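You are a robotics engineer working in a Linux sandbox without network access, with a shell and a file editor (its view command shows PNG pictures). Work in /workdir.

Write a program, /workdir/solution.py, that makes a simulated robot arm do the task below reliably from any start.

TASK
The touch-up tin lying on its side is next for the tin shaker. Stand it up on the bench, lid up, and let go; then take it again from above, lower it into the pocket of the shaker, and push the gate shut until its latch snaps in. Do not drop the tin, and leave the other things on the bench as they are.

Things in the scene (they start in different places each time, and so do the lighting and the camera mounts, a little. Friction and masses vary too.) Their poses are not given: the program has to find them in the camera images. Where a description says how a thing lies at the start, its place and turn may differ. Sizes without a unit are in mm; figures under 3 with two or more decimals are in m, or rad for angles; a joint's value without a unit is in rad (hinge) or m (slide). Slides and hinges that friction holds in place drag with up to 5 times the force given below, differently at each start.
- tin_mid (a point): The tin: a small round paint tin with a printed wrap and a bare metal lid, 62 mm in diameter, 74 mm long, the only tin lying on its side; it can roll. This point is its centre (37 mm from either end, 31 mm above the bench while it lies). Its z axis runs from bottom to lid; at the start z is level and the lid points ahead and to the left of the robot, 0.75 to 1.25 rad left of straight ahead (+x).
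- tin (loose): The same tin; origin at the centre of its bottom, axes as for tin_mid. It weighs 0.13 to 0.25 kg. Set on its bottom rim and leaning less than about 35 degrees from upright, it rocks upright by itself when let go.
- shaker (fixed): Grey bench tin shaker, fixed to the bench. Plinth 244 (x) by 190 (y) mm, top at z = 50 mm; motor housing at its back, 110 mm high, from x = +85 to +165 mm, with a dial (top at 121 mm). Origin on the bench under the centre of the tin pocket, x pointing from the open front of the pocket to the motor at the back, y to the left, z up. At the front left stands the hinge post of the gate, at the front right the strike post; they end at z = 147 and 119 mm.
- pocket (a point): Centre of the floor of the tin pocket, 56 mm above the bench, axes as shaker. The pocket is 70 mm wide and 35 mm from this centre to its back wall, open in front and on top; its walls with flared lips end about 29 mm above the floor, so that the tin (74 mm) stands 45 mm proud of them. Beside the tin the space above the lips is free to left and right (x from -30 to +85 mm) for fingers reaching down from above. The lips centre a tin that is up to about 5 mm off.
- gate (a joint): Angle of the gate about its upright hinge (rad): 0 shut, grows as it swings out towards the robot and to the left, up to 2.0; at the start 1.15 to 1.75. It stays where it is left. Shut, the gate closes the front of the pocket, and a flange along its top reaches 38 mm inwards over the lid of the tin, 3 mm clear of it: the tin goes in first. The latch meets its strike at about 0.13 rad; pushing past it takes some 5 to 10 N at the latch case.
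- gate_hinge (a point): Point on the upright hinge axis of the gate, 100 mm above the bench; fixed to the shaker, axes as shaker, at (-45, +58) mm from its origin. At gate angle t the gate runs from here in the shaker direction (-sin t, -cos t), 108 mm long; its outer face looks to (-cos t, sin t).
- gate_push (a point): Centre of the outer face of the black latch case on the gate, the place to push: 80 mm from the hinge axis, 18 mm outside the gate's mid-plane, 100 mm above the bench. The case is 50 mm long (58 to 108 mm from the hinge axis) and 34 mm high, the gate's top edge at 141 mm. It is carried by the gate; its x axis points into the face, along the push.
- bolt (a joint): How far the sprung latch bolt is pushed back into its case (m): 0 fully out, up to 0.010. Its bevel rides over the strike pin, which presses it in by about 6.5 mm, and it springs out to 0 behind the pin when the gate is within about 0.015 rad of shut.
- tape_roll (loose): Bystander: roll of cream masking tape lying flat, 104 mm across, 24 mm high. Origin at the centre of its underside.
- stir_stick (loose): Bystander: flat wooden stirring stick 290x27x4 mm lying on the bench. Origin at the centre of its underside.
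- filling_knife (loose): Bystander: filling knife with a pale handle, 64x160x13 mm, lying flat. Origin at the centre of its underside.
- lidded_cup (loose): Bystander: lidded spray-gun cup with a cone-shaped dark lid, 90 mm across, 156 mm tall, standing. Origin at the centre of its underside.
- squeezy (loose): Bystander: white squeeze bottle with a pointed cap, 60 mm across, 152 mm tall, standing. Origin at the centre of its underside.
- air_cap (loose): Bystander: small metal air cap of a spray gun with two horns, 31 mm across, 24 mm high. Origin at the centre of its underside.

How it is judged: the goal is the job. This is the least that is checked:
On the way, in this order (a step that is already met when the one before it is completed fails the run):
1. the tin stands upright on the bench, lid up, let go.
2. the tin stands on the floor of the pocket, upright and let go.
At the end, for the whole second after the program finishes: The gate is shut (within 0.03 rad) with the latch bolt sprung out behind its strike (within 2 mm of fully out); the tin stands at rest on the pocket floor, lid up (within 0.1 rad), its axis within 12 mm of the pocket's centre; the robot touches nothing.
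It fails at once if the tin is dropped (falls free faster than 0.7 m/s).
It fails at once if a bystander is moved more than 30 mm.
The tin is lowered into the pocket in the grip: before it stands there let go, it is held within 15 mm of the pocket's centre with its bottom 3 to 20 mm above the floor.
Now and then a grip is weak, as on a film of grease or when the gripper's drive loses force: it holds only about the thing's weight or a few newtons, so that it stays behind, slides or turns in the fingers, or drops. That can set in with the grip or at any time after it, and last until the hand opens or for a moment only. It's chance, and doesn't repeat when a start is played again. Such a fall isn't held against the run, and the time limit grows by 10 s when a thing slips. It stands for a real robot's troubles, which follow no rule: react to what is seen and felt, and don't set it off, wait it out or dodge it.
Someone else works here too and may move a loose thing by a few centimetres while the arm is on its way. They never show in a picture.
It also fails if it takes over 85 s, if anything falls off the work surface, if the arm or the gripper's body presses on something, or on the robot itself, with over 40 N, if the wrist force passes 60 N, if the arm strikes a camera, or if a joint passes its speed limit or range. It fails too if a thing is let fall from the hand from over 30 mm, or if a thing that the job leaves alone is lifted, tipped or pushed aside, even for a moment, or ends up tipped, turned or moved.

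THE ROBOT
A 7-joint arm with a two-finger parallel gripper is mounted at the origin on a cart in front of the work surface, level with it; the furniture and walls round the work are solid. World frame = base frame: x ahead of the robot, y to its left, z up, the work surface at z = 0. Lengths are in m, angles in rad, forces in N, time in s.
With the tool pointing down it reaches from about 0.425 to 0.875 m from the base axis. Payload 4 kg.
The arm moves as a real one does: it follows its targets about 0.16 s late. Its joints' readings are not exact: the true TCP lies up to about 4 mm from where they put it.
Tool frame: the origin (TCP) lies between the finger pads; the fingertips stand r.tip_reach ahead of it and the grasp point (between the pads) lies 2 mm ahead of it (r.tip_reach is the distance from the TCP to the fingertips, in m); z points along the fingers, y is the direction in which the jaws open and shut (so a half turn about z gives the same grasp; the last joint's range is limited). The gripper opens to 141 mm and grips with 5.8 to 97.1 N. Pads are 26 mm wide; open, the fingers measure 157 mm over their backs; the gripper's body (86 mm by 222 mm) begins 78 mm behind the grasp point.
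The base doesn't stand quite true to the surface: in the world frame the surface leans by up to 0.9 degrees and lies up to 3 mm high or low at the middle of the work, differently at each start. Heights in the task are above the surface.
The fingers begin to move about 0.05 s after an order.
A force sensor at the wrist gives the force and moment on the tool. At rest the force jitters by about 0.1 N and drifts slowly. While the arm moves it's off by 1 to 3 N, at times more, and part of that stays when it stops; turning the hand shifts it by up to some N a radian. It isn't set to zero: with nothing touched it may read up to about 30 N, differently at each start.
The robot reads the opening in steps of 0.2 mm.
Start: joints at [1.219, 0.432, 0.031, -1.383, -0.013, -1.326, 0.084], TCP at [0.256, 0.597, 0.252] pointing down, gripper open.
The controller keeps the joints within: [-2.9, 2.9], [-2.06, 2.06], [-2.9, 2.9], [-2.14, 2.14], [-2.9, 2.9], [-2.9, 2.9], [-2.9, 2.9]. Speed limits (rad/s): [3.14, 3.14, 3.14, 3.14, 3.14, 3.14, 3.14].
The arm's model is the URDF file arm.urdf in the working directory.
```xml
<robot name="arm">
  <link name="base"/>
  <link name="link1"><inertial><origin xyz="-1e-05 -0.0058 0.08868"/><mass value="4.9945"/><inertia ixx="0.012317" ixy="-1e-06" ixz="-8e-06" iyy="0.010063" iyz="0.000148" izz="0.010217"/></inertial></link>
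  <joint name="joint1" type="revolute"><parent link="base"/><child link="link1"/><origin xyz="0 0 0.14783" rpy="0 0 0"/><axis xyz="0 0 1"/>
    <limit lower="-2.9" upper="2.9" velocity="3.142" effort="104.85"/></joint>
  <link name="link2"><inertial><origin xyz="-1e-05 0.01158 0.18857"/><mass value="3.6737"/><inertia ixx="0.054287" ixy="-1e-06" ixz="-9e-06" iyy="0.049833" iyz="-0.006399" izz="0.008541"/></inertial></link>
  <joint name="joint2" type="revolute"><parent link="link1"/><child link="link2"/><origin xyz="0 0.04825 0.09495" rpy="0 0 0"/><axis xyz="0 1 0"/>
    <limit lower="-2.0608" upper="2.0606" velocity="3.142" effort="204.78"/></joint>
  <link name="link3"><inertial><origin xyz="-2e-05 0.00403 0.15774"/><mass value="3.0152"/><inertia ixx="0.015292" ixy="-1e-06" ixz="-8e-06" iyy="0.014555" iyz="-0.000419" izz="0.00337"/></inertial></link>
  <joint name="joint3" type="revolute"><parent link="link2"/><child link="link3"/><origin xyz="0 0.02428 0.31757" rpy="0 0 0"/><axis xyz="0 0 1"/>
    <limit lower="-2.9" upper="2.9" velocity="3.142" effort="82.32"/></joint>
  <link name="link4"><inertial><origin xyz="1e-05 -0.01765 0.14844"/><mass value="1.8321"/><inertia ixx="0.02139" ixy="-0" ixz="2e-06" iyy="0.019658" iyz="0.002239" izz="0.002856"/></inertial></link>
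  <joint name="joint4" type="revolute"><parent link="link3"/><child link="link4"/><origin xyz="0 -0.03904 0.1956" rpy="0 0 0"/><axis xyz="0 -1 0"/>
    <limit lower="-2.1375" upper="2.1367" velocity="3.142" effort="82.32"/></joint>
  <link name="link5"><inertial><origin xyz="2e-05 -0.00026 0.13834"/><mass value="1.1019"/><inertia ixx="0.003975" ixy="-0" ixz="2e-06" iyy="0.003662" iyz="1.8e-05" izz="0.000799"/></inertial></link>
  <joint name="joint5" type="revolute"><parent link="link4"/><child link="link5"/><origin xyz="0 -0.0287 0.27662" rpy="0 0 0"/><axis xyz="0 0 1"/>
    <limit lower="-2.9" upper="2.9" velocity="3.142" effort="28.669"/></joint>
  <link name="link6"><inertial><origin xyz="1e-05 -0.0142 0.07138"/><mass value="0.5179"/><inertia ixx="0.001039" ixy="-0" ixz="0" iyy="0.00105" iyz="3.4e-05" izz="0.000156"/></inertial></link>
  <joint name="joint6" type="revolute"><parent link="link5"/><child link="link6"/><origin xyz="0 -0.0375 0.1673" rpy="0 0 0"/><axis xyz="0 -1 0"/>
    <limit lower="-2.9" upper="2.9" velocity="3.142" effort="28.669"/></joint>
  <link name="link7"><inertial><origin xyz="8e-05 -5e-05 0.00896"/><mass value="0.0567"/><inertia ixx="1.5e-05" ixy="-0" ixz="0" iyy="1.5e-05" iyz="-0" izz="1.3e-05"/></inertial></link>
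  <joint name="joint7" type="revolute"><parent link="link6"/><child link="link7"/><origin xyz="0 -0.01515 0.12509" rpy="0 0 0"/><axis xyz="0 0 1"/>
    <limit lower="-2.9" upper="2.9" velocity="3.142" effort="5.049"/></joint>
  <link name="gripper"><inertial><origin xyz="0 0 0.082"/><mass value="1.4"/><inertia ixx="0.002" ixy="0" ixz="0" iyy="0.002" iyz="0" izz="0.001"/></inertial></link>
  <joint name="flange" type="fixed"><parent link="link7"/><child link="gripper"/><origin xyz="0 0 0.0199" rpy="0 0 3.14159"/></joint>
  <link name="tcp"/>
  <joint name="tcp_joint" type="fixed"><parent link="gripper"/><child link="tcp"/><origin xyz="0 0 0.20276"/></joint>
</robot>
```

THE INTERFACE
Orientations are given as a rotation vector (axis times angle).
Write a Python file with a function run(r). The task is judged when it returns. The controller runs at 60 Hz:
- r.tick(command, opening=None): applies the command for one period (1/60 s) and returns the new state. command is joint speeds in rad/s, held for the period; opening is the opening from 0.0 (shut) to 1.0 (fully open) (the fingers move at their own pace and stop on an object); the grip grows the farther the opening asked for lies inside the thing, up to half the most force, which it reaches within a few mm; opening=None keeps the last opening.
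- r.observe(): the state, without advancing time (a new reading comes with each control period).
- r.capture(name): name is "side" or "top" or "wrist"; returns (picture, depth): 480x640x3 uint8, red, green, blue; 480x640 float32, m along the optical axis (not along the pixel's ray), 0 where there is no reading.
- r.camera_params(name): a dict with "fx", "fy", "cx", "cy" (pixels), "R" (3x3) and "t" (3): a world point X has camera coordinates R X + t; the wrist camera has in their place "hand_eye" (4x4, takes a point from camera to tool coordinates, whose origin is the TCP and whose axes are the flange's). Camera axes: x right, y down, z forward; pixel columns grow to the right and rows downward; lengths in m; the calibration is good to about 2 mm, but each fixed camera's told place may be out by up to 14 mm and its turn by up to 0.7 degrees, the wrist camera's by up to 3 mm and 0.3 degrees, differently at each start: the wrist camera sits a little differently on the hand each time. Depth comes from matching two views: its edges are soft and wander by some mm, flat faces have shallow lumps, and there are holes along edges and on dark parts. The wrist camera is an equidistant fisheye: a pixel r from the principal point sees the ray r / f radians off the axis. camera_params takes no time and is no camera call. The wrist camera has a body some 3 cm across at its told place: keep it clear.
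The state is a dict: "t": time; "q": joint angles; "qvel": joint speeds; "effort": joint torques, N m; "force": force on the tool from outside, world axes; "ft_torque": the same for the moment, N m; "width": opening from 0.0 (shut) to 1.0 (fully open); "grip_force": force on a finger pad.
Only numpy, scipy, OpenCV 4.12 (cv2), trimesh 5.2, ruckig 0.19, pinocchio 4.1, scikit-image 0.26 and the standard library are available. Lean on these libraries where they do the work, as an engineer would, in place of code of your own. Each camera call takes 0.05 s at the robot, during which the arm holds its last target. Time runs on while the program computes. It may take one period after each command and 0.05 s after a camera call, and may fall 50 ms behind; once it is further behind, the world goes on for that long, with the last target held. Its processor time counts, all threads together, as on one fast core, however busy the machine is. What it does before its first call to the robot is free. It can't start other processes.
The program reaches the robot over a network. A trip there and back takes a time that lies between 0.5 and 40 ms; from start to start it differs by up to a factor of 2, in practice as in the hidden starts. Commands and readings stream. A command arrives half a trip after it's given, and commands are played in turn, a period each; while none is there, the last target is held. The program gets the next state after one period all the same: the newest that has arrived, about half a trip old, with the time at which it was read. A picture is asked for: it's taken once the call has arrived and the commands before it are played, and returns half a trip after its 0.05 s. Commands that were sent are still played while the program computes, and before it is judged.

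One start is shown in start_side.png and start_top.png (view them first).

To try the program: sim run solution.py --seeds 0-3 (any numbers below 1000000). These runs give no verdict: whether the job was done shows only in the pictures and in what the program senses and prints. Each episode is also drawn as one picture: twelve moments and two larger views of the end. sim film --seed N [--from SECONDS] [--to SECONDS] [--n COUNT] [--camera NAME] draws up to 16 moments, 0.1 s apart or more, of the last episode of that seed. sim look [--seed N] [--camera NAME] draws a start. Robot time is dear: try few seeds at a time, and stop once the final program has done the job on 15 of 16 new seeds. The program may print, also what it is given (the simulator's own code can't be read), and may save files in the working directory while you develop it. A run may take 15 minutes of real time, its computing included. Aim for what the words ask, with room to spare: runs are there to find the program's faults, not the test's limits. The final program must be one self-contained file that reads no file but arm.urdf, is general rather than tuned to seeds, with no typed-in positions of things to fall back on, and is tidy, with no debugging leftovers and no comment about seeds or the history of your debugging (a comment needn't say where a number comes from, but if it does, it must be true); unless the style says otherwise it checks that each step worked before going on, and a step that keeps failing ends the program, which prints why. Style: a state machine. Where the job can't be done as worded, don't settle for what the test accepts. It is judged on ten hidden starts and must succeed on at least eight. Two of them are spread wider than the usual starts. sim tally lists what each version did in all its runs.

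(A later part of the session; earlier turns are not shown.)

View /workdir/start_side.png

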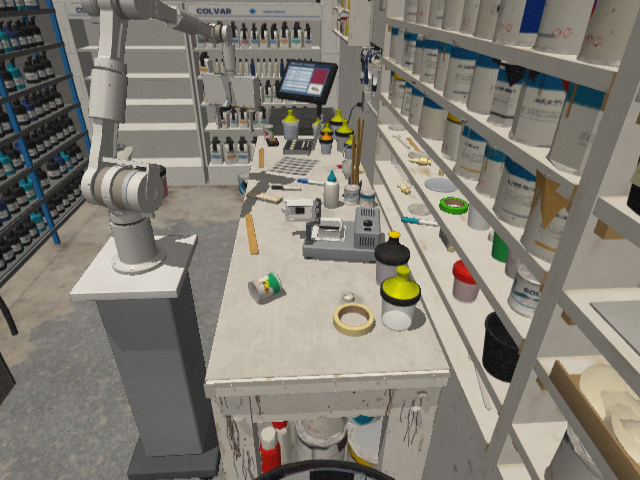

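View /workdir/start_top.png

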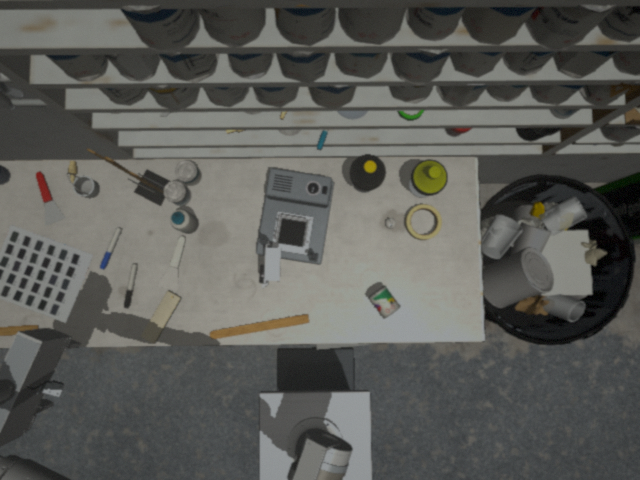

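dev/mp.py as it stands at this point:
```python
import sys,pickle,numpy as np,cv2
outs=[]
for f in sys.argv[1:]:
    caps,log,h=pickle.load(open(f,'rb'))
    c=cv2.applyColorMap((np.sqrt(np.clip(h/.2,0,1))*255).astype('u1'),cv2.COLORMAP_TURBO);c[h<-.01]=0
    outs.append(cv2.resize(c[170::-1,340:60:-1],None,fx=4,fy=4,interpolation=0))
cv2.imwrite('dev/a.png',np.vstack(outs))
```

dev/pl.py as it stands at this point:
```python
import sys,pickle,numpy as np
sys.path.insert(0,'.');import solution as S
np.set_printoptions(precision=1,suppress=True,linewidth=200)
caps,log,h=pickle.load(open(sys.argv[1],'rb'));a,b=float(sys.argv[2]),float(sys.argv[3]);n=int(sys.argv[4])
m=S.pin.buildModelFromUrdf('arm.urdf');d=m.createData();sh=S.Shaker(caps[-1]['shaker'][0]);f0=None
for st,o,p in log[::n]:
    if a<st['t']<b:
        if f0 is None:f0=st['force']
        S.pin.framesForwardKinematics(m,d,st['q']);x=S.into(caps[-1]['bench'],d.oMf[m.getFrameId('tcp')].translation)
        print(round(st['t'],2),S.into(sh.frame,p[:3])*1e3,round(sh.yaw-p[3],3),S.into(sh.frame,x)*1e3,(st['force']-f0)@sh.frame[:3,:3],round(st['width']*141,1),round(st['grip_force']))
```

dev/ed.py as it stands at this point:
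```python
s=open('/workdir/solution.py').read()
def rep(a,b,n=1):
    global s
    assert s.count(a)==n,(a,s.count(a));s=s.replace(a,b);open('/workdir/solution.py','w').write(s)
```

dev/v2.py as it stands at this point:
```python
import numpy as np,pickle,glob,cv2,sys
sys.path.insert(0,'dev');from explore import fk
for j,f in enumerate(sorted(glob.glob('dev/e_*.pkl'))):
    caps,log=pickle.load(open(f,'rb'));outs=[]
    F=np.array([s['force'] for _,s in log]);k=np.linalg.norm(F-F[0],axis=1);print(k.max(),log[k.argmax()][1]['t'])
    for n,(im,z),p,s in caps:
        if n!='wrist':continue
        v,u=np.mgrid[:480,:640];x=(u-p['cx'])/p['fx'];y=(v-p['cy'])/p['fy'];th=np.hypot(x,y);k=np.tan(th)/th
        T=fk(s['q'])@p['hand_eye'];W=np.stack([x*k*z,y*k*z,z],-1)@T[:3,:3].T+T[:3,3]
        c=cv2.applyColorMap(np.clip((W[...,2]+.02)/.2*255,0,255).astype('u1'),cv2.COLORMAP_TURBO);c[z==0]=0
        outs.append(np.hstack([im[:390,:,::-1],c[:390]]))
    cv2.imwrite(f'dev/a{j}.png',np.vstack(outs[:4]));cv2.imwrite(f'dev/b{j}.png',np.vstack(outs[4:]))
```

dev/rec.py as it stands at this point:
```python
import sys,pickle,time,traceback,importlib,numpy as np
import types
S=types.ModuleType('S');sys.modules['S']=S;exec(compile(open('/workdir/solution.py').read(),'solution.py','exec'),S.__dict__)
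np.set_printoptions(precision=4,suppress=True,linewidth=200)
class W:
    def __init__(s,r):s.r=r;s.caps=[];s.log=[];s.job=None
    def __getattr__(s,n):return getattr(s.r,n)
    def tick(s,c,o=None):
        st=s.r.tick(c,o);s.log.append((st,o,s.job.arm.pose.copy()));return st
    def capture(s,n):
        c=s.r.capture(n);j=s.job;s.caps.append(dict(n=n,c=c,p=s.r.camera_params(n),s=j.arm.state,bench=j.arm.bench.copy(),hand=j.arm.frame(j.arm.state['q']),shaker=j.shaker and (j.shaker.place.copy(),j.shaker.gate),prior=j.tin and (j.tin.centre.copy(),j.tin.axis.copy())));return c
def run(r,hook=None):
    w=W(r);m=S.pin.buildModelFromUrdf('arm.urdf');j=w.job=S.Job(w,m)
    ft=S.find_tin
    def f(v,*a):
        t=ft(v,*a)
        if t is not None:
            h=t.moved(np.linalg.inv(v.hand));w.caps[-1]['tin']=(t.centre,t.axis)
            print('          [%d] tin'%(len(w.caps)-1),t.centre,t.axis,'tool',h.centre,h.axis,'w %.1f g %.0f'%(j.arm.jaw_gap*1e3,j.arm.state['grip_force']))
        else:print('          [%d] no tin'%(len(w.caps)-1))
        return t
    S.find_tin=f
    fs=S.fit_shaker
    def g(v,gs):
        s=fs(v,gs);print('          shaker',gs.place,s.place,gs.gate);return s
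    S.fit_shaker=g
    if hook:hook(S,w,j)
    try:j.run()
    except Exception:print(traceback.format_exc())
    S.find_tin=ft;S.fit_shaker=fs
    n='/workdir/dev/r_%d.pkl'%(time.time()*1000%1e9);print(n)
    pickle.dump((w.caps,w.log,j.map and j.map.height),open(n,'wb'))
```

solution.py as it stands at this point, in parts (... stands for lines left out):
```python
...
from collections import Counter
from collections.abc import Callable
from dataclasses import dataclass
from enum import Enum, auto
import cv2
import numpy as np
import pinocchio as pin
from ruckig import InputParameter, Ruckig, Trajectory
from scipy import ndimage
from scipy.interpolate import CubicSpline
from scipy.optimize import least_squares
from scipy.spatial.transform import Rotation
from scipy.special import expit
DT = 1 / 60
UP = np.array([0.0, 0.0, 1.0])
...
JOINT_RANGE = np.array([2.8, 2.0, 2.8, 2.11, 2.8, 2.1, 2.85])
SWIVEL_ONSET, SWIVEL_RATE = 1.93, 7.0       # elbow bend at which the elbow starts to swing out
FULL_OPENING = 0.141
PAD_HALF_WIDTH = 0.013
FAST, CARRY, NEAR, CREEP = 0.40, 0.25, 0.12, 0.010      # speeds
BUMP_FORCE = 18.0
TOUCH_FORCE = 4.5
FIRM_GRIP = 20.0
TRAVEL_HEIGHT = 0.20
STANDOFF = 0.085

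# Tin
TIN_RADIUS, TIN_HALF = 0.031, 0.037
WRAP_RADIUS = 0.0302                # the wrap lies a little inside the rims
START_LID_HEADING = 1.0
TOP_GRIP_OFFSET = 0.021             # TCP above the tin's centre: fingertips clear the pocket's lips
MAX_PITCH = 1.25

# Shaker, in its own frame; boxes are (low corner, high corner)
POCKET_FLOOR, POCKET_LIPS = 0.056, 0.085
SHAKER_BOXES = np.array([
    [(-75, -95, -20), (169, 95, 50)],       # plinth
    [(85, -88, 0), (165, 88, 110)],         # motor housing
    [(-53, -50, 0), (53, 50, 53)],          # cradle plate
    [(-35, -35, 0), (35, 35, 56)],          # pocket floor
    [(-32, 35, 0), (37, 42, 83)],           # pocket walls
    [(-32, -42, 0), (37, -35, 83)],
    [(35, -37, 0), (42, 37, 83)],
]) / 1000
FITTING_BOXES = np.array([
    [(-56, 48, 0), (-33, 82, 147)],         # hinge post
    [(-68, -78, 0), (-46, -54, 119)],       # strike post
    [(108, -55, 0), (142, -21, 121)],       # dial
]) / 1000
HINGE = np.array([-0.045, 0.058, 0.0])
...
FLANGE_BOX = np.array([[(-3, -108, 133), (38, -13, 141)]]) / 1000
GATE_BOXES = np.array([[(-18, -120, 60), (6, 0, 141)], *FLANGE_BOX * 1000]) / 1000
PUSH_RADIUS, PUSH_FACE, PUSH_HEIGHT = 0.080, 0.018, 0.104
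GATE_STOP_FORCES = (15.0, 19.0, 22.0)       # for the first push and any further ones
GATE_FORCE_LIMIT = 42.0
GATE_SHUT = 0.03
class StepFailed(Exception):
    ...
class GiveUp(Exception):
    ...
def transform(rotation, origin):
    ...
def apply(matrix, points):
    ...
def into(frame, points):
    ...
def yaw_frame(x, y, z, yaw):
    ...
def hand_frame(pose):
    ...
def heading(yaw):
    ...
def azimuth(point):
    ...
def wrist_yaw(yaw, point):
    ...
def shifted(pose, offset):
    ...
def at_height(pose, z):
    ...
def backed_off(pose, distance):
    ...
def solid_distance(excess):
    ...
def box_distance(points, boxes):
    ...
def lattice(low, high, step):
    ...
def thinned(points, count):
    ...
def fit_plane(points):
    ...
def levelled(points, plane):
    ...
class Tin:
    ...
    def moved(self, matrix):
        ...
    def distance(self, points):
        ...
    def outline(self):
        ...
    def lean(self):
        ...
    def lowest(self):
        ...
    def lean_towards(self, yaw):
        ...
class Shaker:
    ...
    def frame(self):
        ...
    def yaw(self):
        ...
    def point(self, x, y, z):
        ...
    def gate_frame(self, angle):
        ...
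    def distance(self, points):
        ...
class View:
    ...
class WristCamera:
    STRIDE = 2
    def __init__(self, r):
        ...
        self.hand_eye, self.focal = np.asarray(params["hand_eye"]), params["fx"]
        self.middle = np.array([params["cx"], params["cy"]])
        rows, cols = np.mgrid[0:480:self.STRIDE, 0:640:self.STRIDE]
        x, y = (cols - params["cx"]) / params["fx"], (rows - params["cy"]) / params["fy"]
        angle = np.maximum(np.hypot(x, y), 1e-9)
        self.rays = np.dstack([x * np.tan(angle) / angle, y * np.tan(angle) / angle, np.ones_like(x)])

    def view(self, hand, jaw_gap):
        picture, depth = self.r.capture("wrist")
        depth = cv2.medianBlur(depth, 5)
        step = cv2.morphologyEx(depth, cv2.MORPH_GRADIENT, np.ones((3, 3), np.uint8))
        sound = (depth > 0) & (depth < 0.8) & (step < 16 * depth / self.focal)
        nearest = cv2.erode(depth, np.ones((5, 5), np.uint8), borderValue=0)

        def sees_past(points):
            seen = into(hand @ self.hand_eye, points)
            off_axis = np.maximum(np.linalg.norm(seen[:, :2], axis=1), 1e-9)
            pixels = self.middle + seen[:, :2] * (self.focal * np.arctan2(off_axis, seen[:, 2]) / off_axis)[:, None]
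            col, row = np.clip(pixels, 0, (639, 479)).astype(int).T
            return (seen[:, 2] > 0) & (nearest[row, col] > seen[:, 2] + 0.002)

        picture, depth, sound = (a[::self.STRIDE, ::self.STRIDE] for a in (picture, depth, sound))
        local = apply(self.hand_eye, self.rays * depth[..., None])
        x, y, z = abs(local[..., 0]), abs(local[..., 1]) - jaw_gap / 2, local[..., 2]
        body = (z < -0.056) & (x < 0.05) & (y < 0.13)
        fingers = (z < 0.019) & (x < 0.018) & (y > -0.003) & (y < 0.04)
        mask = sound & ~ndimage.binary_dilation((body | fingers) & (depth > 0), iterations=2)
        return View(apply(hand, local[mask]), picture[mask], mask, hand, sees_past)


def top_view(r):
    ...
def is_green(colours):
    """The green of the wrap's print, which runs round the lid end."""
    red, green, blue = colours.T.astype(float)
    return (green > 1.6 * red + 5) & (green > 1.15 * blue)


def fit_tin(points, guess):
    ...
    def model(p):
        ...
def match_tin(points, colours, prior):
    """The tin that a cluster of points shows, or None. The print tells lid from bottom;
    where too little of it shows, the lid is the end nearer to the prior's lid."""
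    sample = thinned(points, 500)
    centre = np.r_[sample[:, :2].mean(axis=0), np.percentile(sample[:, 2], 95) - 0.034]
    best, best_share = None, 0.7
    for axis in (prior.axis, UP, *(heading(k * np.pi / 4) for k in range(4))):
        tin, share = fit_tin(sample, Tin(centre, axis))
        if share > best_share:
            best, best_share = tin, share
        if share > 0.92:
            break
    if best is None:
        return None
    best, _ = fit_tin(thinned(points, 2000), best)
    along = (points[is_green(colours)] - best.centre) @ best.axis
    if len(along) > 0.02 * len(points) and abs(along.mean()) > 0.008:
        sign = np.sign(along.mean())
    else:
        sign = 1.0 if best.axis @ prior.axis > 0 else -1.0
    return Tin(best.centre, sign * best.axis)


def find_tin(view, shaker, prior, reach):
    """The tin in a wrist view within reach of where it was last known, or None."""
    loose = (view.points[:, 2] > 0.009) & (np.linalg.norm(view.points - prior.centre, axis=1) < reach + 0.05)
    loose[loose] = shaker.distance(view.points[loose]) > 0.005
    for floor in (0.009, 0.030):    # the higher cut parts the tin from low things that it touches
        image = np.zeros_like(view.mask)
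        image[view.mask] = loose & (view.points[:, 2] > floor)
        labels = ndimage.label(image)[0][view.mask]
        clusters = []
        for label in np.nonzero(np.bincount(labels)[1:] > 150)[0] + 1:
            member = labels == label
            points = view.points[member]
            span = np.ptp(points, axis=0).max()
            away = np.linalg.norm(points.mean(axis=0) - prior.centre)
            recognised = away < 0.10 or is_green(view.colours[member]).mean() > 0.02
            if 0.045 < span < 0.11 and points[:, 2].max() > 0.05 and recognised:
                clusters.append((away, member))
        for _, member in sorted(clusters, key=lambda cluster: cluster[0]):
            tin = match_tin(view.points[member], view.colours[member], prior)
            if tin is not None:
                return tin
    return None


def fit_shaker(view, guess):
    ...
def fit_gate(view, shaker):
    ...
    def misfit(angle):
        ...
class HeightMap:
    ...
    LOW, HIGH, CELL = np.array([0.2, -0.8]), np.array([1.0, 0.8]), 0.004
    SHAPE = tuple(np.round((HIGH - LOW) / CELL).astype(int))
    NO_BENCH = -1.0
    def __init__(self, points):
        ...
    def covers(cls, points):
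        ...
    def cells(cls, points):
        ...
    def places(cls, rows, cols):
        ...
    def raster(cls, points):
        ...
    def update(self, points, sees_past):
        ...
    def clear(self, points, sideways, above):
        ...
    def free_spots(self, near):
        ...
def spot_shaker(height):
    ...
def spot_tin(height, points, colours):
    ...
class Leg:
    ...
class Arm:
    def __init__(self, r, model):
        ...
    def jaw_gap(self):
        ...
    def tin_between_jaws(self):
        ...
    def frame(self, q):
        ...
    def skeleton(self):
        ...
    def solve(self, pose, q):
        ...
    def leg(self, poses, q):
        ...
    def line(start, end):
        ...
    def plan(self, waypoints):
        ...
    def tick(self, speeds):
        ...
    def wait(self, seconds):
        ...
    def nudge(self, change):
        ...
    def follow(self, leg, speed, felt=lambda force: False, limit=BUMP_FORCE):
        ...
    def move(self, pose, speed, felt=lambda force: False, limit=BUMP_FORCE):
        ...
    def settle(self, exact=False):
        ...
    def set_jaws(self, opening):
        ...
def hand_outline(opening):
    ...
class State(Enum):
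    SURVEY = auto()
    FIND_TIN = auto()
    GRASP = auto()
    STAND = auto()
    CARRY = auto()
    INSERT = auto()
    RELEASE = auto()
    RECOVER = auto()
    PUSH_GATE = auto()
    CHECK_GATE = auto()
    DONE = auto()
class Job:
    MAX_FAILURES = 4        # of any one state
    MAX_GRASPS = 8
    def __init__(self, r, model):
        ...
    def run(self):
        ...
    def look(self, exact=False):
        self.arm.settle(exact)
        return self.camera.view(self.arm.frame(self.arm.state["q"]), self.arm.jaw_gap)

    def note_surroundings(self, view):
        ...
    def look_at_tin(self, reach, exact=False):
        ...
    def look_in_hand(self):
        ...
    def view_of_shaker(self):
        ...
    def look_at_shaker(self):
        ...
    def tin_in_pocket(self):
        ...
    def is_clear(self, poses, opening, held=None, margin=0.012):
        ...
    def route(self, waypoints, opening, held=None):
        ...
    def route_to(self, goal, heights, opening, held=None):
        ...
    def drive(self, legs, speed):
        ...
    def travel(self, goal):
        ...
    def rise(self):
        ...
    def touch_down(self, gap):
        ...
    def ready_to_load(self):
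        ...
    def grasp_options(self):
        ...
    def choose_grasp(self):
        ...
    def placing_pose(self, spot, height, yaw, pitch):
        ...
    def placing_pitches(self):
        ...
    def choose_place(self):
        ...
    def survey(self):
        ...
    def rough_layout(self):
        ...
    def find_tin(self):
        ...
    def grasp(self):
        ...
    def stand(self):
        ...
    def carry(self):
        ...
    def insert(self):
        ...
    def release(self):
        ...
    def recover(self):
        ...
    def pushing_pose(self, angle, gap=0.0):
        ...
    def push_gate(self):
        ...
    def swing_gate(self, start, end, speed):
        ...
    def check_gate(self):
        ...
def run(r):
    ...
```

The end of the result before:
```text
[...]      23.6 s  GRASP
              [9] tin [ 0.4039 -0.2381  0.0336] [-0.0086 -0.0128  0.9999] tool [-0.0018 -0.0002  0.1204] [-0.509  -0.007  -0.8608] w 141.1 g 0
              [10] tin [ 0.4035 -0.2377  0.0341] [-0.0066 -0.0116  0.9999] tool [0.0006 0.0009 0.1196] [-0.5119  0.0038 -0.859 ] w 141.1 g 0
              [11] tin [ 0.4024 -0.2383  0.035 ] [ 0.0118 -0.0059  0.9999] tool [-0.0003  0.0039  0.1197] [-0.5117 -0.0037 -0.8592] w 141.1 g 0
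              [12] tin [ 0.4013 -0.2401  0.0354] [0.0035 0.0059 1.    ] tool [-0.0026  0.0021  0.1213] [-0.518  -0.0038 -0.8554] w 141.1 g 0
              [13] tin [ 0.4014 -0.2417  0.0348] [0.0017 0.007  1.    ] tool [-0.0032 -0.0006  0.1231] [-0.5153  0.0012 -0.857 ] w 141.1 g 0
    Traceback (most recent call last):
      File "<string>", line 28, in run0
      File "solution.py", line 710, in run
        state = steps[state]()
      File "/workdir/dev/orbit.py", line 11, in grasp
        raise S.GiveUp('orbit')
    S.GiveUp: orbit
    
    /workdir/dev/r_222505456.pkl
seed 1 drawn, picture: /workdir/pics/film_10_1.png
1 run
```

```bash
cd /workdir; python - <<'E'
import pickle,cv2,numpy as np
caps,log,h=pickle.load(open('dev/r_222505456.pkl','rb'))
o=[cv2.resize(caps[i]['c'][0][150:370,220:420,::-1],None,fx=2.3,fy=2.3,interpolation=2) for i in (5,7,8,9,10,11,12,13)]
cv2.imwrite('dev/b.png',np.vstack([np.hstack(o[:4]),np.hstack(o[4:])]))
E
python dev/mp.py dev/r_222505456.pkl;python dev/pl.py dev/r_222505456.pkl 8.5 12.5 6
```

View /workdir/dev/b.png

View /workdir/dev/a.png

```text
8.53 [-115.9 -321.3   96.4] -1.309 [-114.3 -321.6   97.3] [0. 0. 0.] 141.1 0
8.62 [-115.9 -321.3   96.4] -1.309 [-115.1 -322.9   97.3] [0.3 0.2 0.2] 141.1 0
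8.72 [-115.9 -321.3   96.4] -1.309 [-115.5 -323.5   97.2] [ 0.3 -0.   0.2] 141.1 0
8.82 [-115.9 -321.3   96.4] -1.309 [-116.4 -323.5   96.7] [ 0.1 -0.2  0.2] 141.1 0
8.93 [-115.9 -321.3   96.4] -1.309 [-116.8 -323.3   96.5] [-0.1  0.1  0.2] 141.1 0
9.03 [-115.9 -321.3   96.4] -1.309 [-117.  -323.2   96.4] [0.1 0.  0.2] 141.1 0
9.12 [-115.9 -321.3   96.4] -1.309 [-117.  -323.1   96.4] [-0.  -0.   0.4] 141.1 0
9.22 [-115.9 -321.3   96.4] -1.309 [-116.9 -322.8   96.4] [ 0.4 -0.1  0.4] 141.1 0
9.32 [-115.9 -321.3   96.4] -1.309 [-116.8 -322.1   96.1] [-0.   0.2  0.3] 141.1 0
9.56 [-115.9 -321.5   96.2] -1.309 [-116.6 -321.3   95.8] [0.4 0.1 0.4] 141.1 0
9.66 [-116.5 -323.8   93.5] -1.309 [-116.6 -321.2   95.8] [ 0.1 -0.3  0.7] 141.1 0
9.76 [-118.1 -330.    86.3] -1.309 [-115.9 -321.1   94.5] [0.4 0.7 1.4] 141.1 0
9.86 [-120.  -337.7   77.4] -1.309 [-115.  -324.2   90. ] [1.2 0.3 0.9] 141.1 0
9.96 [-122.  -345.4   68.5] -1.308 [-116.9 -330.8   82.5] [ 0.  -0.1 -0.2] 141.1 0
10.06 [-123.9 -353.1   59.5] -1.308 [-118.9 -338.1   73.8] [1.  0.7 0.7] 141.1 0
10.16 [-125.9 -360.9   50.5] -1.308 [-120.9 -345.7   64.8] [ 0.2 -0.2  0.9] 141.1 0
10.26 [-127.8 -368.6   41.6] -1.308 [-122.8 -353.3   55.7] [ 1.  -0.2  1.2] 141.1 0
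10.36 [-129.4 -374.9   34.3] -1.308 [-124.8 -360.9   46.7] [ 1.1 -0.1  0.5] 141.1 0
10.46 [-130.  -377.3   31.5] -1.308 [-126.8 -368.    38.5] [ 0.7 -0.1  0.2] 141.1 0
10.56 [-130.1 -377.5   31.2] -1.308 [-128.5 -373.2   33.4] [ 0.2 -0.6 -1.1] 141.1 0
10.66 [-130.1 -377.5   31.2] -1.308 [-129.6 -376.4   31.5] [ 0.2 -0.3 -0.1] 141.1 0
10.76 [-130.1 -377.5   31.2] -1.308 [-130.2 -378.2   31.1] [ 0.2 -0.1 -0.3] 141.1 0
11.07 [-130.1 -377.5   31.2] -1.308 [-129.8 -376.3   30.9] [0.3 0.1 0.4] 141.1 0
11.18 [-130.1 -377.5   31.2] -1.308 [-129.6 -375.2   30.9] [ 0.4 -0.1  0.2] 132.2 0
11.28 [-130.1 -377.5   31.2] -1.308 [-129.2 -374.2   30.9] [ 0.7  0.5 -0.3] 118.6 0
11.38 [-130.1 -377.5   31.2] -1.308 [-129.5 -374.6   30.9] [ 0.7 -0.1 -0. ] 104.5 0
11.47 [-130.1 -377.5   31.2] -1.308 [-129.4 -374.5   30.9] [ 0.5 -0.4 -0.1] 90.2 0
11.57 [-130.1 -377.5   31.2] -1.308 [-129.4 -374.4   30.9] [ 0.7 -0.  -0.1] 75.9 0
11.68 [-130.1 -377.5   31.2] -1.308 [-129.2 -374.4   31. ] [ 1.4 -0.9  0.6] 61.8 22
11.78 [-130.1 -377.5   31.2] -1.308 [-129.3 -374.4   30.9] [0.5 0.2 0.8] 61.8 49
11.88 [-130.1 -377.5   31.2] -1.308 [-129.3 -374.4   30.9] [ 0.5 -0.   0.8] 61.8 49
11.97 [-130.1 -377.5   32.6] -1.308 [-129.3 -374.4   30.9] [0.4 0.1 0.8] 61.8 49
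12.07 [-130.1 -377.5   38.5] -1.308 [-129.3 -374.4   30.9] [0.5 0.1 0.8] 61.8 49
12.18 [-130.1 -377.5   46.2] -1.308 [-129.8 -375.4   33.7] [ 0.2  0.4 -3.1] 61.8 49
12.28 [-130.1 -377.5   50.7] -1.308 [-130.7 -377.2   40.7] [ 0.2  0.2 -2.4] 61.8 49
12.38 [-130.1 -377.5   51.2] -1.308 [-131.3 -377.8   46.6] [ 0.2 -0.6 -2. ] 61.8 49
12.47 [-130.1 -377.5   51.2] -1.308 [-131.5 -377.8   49.4] [ 0.  -0.1 -1.7] 61.8 49
```

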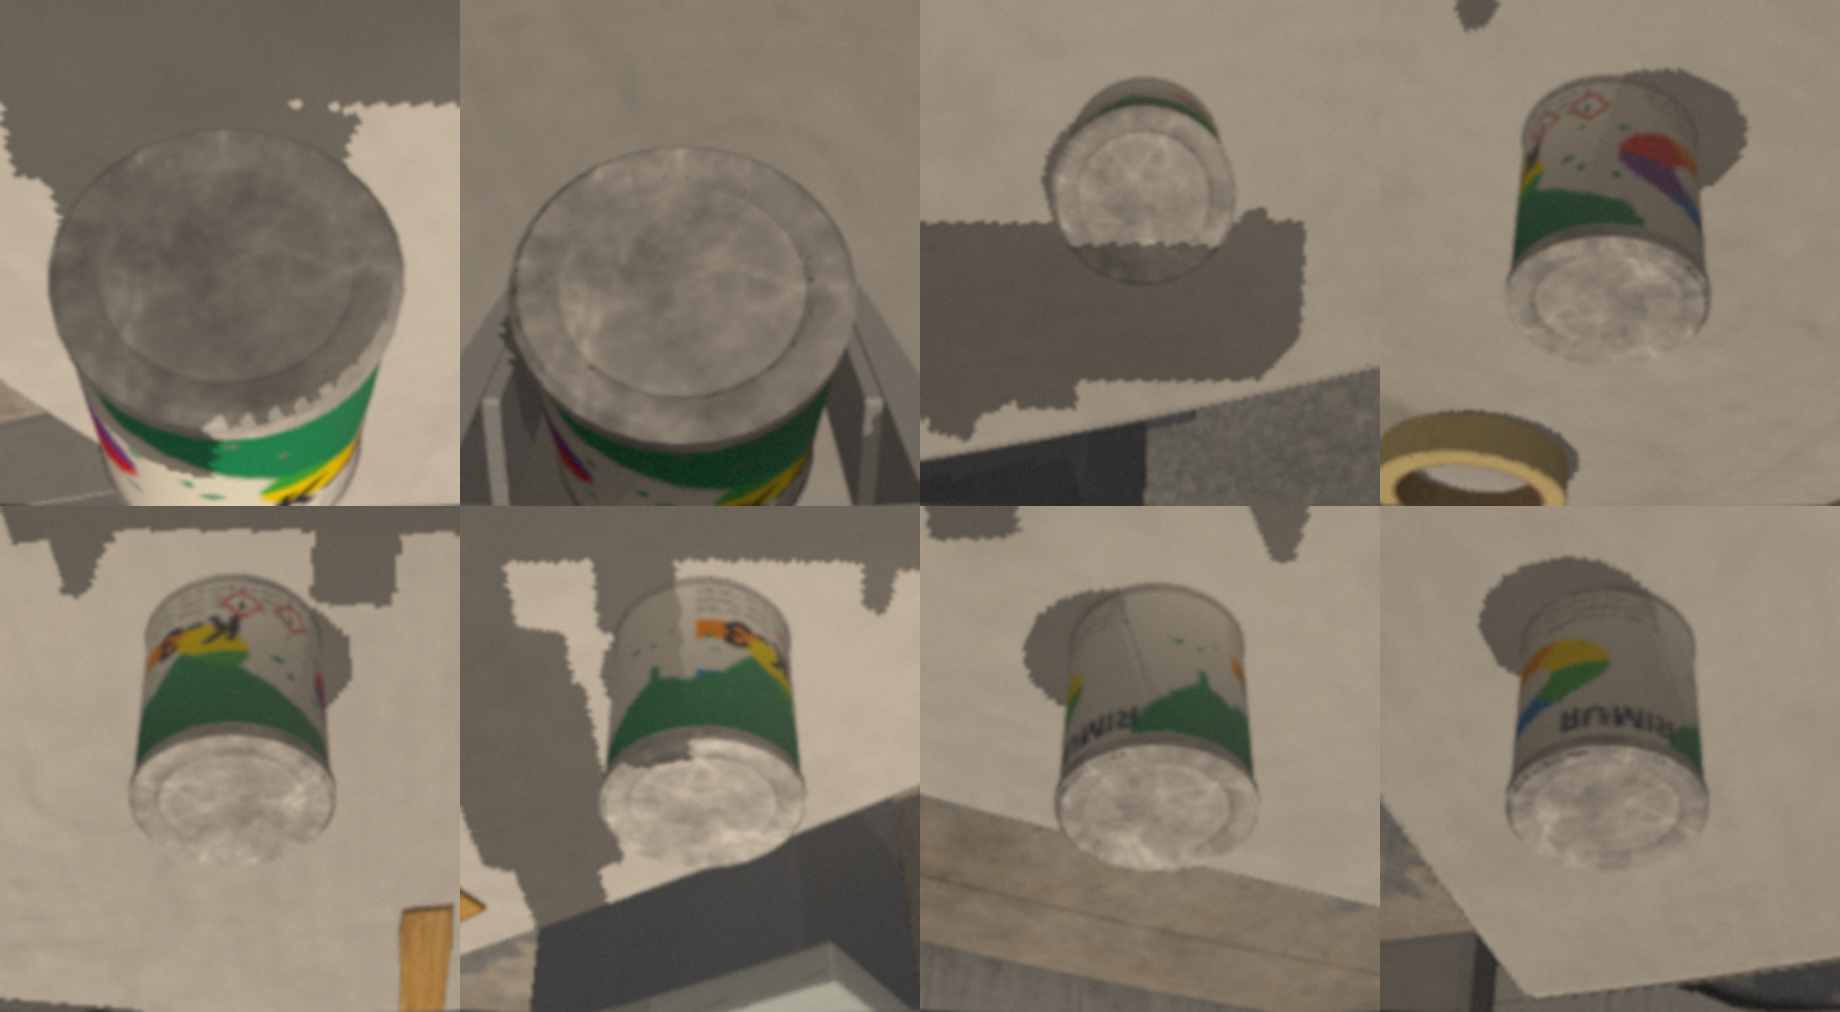

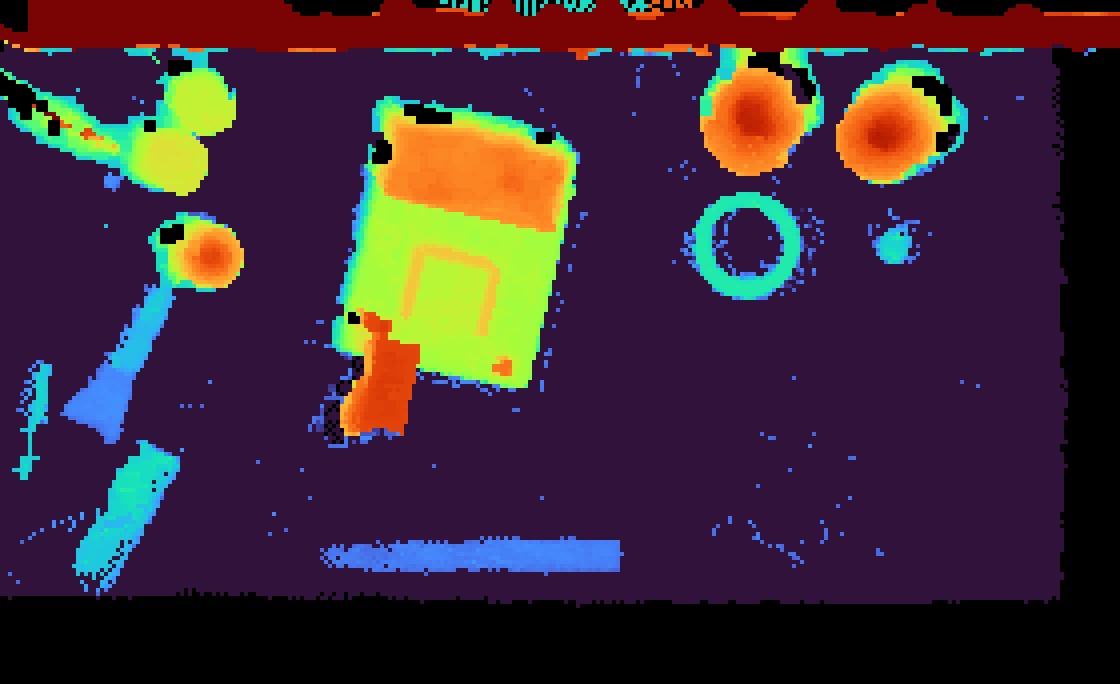

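```bash
cd /workdir; cat > dev/t5.py <<'E'
import sys,glob,pickle,time,numpy as np,cv2
sys.path.insert(0,'.');import solution as S
np.set_printoptions(precision=2,suppress=True,linewidth=200)
def rep(v,t,tag):
    k=abs(t.distance(v.points))<.005;P=v.points[k]-t.centre;s=P@t.axis;r=np.linalg.norm(P-s[:,None]*t.axis,axis=1)
    for sg in(1,-1):
        e=(s*sg>.03)&(r<.028)
        if e.sum()>300:print(tag,'end',sg,np.array([np.median(abs(s[e&(r>a)&(r<a+.003)]))*1e3-37 for a in np.arange(0,.027,.003)]))
    im=np.zeros(v.mask.shape+(3,),'u1');im[v.mask]=v.colours;lo=im.min(2)
    g=im.max(2);wh=cv2.morphologyEx(g,cv2.MORPH_CLOSE,np.ones((5,5),'u1'));ink=(lo<.62*wh)[v.mask][k]
    w=(r>.028);print(tag,'ink',[(int((w&(s*sg>.013)&(s*sg<.03)).sum()),ink[w&(s*sg>.013)&(s*sg<.03)].mean().round(2)) for sg in(1,-1)])
for f in sorted(glob.glob('dev/e_*.pkl')):
    caps,log=pickle.load(open(f,'rb'))
    class R:
        i=0
        def capture(s,n):return caps[s.i][1]
        def camera_params(s,n):return next(c[2] for c in caps if c[0]==n)
        def observe(s):return caps[0][3]
    r=R();j=S.Job(r,S.pin.buildModelFromUrdf('arm.urdf'));j.rough_layout()
    for i,c in enumerate(caps):
        if c[0]!='wrist' or i<8:continue
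        r.i=i;v=j.camera.view(j.arm.frame(c[3]['q']),c[3]['width']*.141);rep(v,S.find_tin(v,j.shaker,j.tin,.15),i)
caps,log,h=pickle.load(open('dev/r_222505456.pkl','rb'))
class R:
    def capture(s,n):return c['c']
    def camera_params(s,n):return caps[1]['p']
cam=S.WristCamera(R())
for i,c in enumerate(caps):
    if 'tin' in c:rep(cam.view(c['hand'],c['s']['width']*.141),S.Tin(*c['tin']),('o',i))
E
python dev/t5.py 2>/dev/null
```

```text
8 ink [(339, np.float64(0.71)), (315, np.float64(0.05))]
9 end 1 [-0.26 -0.38 -0.53 -0.49 -0.43 -0.45 -0.5   0.21  1.59]
9 ink [(306, np.float64(0.69)), (213, np.float64(0.01))]
11 ink [(419, np.float64(0.72)), (456, np.float64(0.12))]
13 ink [(342, np.float64(0.8)), (332, np.float64(0.12))]
14 end -1 [ 0.51  0.41  0.17 -0.03 -0.13 -0.15 -0.05 -0.08  0.09]
14 ink [(278, np.float64(0.76)), (350, np.float64(0.14))]
8 ink [(339, np.float64(0.1)), (311, np.float64(0.14))]
9 end 1 [-0.25 -0.36 -0.29 -0.49 -0.48 -0.63 -0.63  0.15  1.4 ]
9 ink [(291, np.float64(0.75)), (221, np.float64(0.1))]
11 ink [(428, np.float64(0.41)), (466, np.float64(0.17))]
13 ink [(344, np.float64(0.53)), (331, np.float64(0.16))]
14 end -1 [ 0.47  0.24  0.02 -0.01 -0.03 -0.03 -0.02  0.02 -0.02]
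14 ink [(291, np.float64(0.33)), (377, np.float64(0.1))]
('o', 3) ink [(349, np.float64(0.73)), (342, np.float64(0.2))]
('o', 4) end 1 [-0.39 -0.3  -0.4  -0.49 -0.62 -0.61 -0.52  0.47  1.76]
('o', 4) ink [(297, np.float64(0.75)), (200, np.float64(0.09))]
('o', 5) end 1 [-0.22 -0.38 -0.42 -0.48 -0.48 -0.46 -0.42  0.37  1.92]
('o', 5) ink [(382, np.float64(0.77)), (26, np.float64(0.15))]
('o', 6) end 1 [-0.39 -0.42 -0.58 -0.56 -0.51 -0.47 -0.41  0.32  1.86]
('o', 6) ink [(345, np.float64(0.76)), (15, np.float64(0.07))]
('o', 7) end 1 [-0.16 -0.35 -0.52 -0.5  -0.53 -0.5  -0.45  0.25  1.77]
('o', 7) ink [(349, np.float64(0.76)), (6, np.float64(0.0))]
('o', 8) end 1 [-0.66 -0.6  -0.37 -0.45 -0.55 -0.54 -0.38  0.62  1.82]
('o', 8) ink [(1, np.float64(1.0)), (14, np.float64(0.07))]
('o', 9) end 1 [-1.16 -0.8  -0.44 -0.34 -0.38 -0.57 -0.6   0.23  1.56]
('o', 9) ink [(337, np.float64(0.2)), (260, np.float64(0.04))]
('o', 10) end 1 [-0.84 -0.9  -0.69 -0.55 -0.45 -0.53 -0.46  0.34  1.68]
('o', 10) ink [(331, np.float64(0.24)), (272, np.float64(0.07))]
('o', 11) end 1 [-0.54 -0.65 -0.73 -0.65 -0.48 -0.43 -0.47  0.33  1.57]
('o', 11) ink [(352, np.float64(0.47)), (283, np.float64(0.04))]
('o', 12) end 1 [-1.05 -0.9  -0.71 -0.58 -0.46 -0.41 -0.32  0.35  1.54]
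('o', 12) ink [(353, np.float64(0.1)), (269, np.float64(0.0))]
('o', 13) end 1 [-1.13 -1.03 -0.76 -0.67 -0.44 -0.54 -0.53  0.3   1.69]
('o', 13) ink [(325, np.float64(0.12)), (267, np.float64(0.0))]
```

```bash
cd /workdir; python - <<'E'
import sys;sys.path.insert(0,'dev');from ed import rep
import ed
rep('''    """The tin that a cluster of points shows, or None. The print tells lid from bottom;
    where too little of it shows, the lid is the end nearer to the prior's lid."""''','''    """The tin that a cluster of points shows, or None."""''')
a=ed.s.index('    best, _ = fit_tin(thinned');b=ed.s.index("def find_tin(view")
rep(ed.s[a:b],'''    return lid_forward(fit_tin(thinned(points, 2000), best)[0], points, colours, prior)


def lid_forward(tin, points, colours, prior):
    """The tin with its axis towards the lid. The lid has a raised rim and the bottom is flat;
    if neither end shows, the print decides, and failing that the way the prior points."""
    along = (points - tin.centre) @ tin.axis
    radial = np.linalg.norm(points - tin.centre - along[:, None] * tin.axis, axis=1)
    for sign in (1, -1):
        end = sign * along > TIN_HALF - 0.006
        middle, rim = (sign * along[end & zone] for zone in (radial < 0.018, abs(radial - 0.0255) < 0.0015))
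        if len(middle) > 100 and len(rim) > 50:
            centre = tin.centre + sign * tin.axis * (np.median(rim) - TIN_HALF)
            is_lid = np.median(rim) - np.median(middle) > 0.0009
            return Tin(centre, tin.axis * (sign if is_lid else -sign))
    green = along[is_green(colours)]
    if len(green) > 0.03 * len(points) and abs(green.mean()) > 0.010:
        return Tin(tin.centre, tin.axis * np.sign(green.mean()))
    return Tin(tin.centre, tin.axis if tin.axis @ prior.axis > 0 else -tin.axis)


''')
rep("The green of the wrap's print, which runs round the lid end.","The green of the wrap's print, most of which lies at the lid end.")
rep("TOP_GRIP_OFFSET = 0.021","TOP_GRIP_OFFSET = 0.018")
rep('''    def view(self, hand, jaw_gap):
        picture, depth = self.r.capture("wrist")
''','''    def view(self, arm):
        before = arm.state["q"]
        picture, depth = self.r.capture("wrist")
        hand, jaw_gap = arm.frame((before + self.r.observe()["q"]) / 2), arm.jaw_gap
''')
rep("self.camera.view(self.arm.frame(self.arm.state[\"q\"]), self.arm.jaw_gap)","self.camera.view(self.arm)")
E
sed -i 's/except Exception:print(traceback.format_exc())/except S.GiveUp as e:print("GIVEUP",e)\n    except Exception:print(traceback.format_exc())/' dev/rec.py
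sim run dev/rec.py --seeds 5-12 > dev/o.txt; grep -v -e '\] tin' -e 'shaker \[' -e ' s  [A-Z_]*$' dev/o.txt
```

```text
seed 5: ran (40.71 s, 2.02 s of it while the program computed)
  peaks (forces smoothed over 0.04 s; joint_speed as a share of its limit): {'wrist_N': 9.26, 'joint_speed': 0.53}
  printed:
             PUSH_GATE failed: there is no room for the fingers beside the gate
             CHECK_GATE failed: there is no clear way for the hand
             CHECK_GATE failed: there is no clear way for the hand
             CHECK_GATE failed: there is no clear way for the hand
             CHECK_GATE failed: there is no clear way for the hand
    GIVEUP CHECK_GATE keeps failing (there is no clear way for the hand)
    /workdir/dev/r_222633023.pkl
seed 6: ran (19.51 s, 2.29 s of it while the program computed)
  peaks (forces smoothed over 0.04 s; joint_speed as a share of its limit): {'wrist_N': 3.22, 'joint_speed': 0.39}
  printed:
             STAND failed: there is no free place to set the tin down
             STAND failed: there is no free place to set the tin down
             STAND failed: there is no free place to set the tin down
             STAND failed: there is no free place to set the tin down
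    GIVEUP STAND keeps failing (there is no free place to set the tin down)
    /workdir/dev/r_222596164.pkl
seed 7: ran (48.17 s, 2.19 s of it while the program computed)
  peaks (forces smoothed over 0.04 s; joint_speed as a share of its limit): {'wrist_N': 26.58, 'joint_speed': 0.54}
  printed:
             gate at -0.007 rad
     46.5 s  Done: the tin is in the shaker and the gate is latched.
    /workdir/dev/r_222649897.pkl
seed 8: ran (49.66 s, 2.58 s of it while the program computed)
  peaks (forces smoothed over 0.04 s; joint_speed as a share of its limit): {'wrist_N': 25.79, 'joint_speed': 0.54}; upsets: ['tin was moved 16 mm at 5.8 s']
  printed:
             gate at -0.011 rad
     47.9 s  Done: the tin is in the shaker and the gate is latched.
    /workdir/dev/r_222650073.pkl
seed 9: ran (19.33 s, 1.1 s of it while the program computed)
  peaks (forces smoothed over 0.04 s; joint_speed as a share of its limit): {'wrist_N': 3.89, 'joint_speed': 0.5}; upsets: ['tin was moved 22 mm at 7.2 s']
  printed:
             GRASP failed: the tin has been moved
             GRASP failed: there is no clear grasp on the tin
             FIND_TIN failed: there is no clear way for the hand
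             FIND_TIN failed: there is no clear way for the hand
             FIND_TIN failed: there is no clear way for the hand
             FIND_TIN failed: there is no clear way for the hand
    GIVEUP FIND_TIN keeps failing (there is no clear way for the hand)
    /workdir/dev/r_222633930.pkl
seed 10: ran (47.97 s, 2.5 s of it while the program computed)
  peaks (forces smoothed over 0.04 s; joint_speed as a share of its limit): {'wrist_N': 26.69, 'joint_speed': 0.54}
  printed:
             gate at -0.005 rad
     46.3 s  Done: the tin is in the shaker and the gate is latched.
    /workdir/dev/r_222718195.pkl
seed 11: ran (27.47 s, 1.28 s of it while the program computed)
  peaks (forces smoothed over 0.04 s; joint_speed as a share of its limit): {'wrist_N': 2.69, 'joint_speed': 0.4}
  printed:
             GRASP failed: there is no clear grasp on the tin
             GRASP failed: there is no clear grasp on the tin
             FIND_TIN failed: there is no clear way for the hand
             FIND_TIN failed: there is no clear way for the hand
             FIND_TIN failed: there is no clear way for the hand
             FIND_TIN failed: there is no clear way for the hand
    GIVEUP FIND_TIN keeps failing (there is no clear way for the hand)
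    /workdir/dev/r_222682110.pkl
seed 12: ran (48.66 s, 2.43 s of it while the program computed)
  peaks (forces smoothed over 0.04 s; joint_speed as a share of its limit): {'wrist_N': 26.21, 'joint_speed': 0.54}
  printed:
             gate at -0.012 rad
     47.0 s  Done: the tin is in the shaker and the gate is latched.
    /workdir/dev/r_222734073.pkl
seed 5 drawn, picture: /workdir/pics/film_18_5.png
seed 6 drawn, picture: /workdir/pics/film_18_6.png
seed 7 drawn, picture: /workdir/pics/film_18_7.png
seed 8 drawn, picture: /workdir/pics/film_18_8.png
seed 9 drawn, picture: /workdir/pics/film_18_9.png
seed 10 drawn, picture: /workdir/pics/film_18_10.png
seed 11 drawn, picture: /workdir/pics/film_18_11.png
seed 12 drawn, picture: /workdir/pics/film_18_12.png
8 run
```

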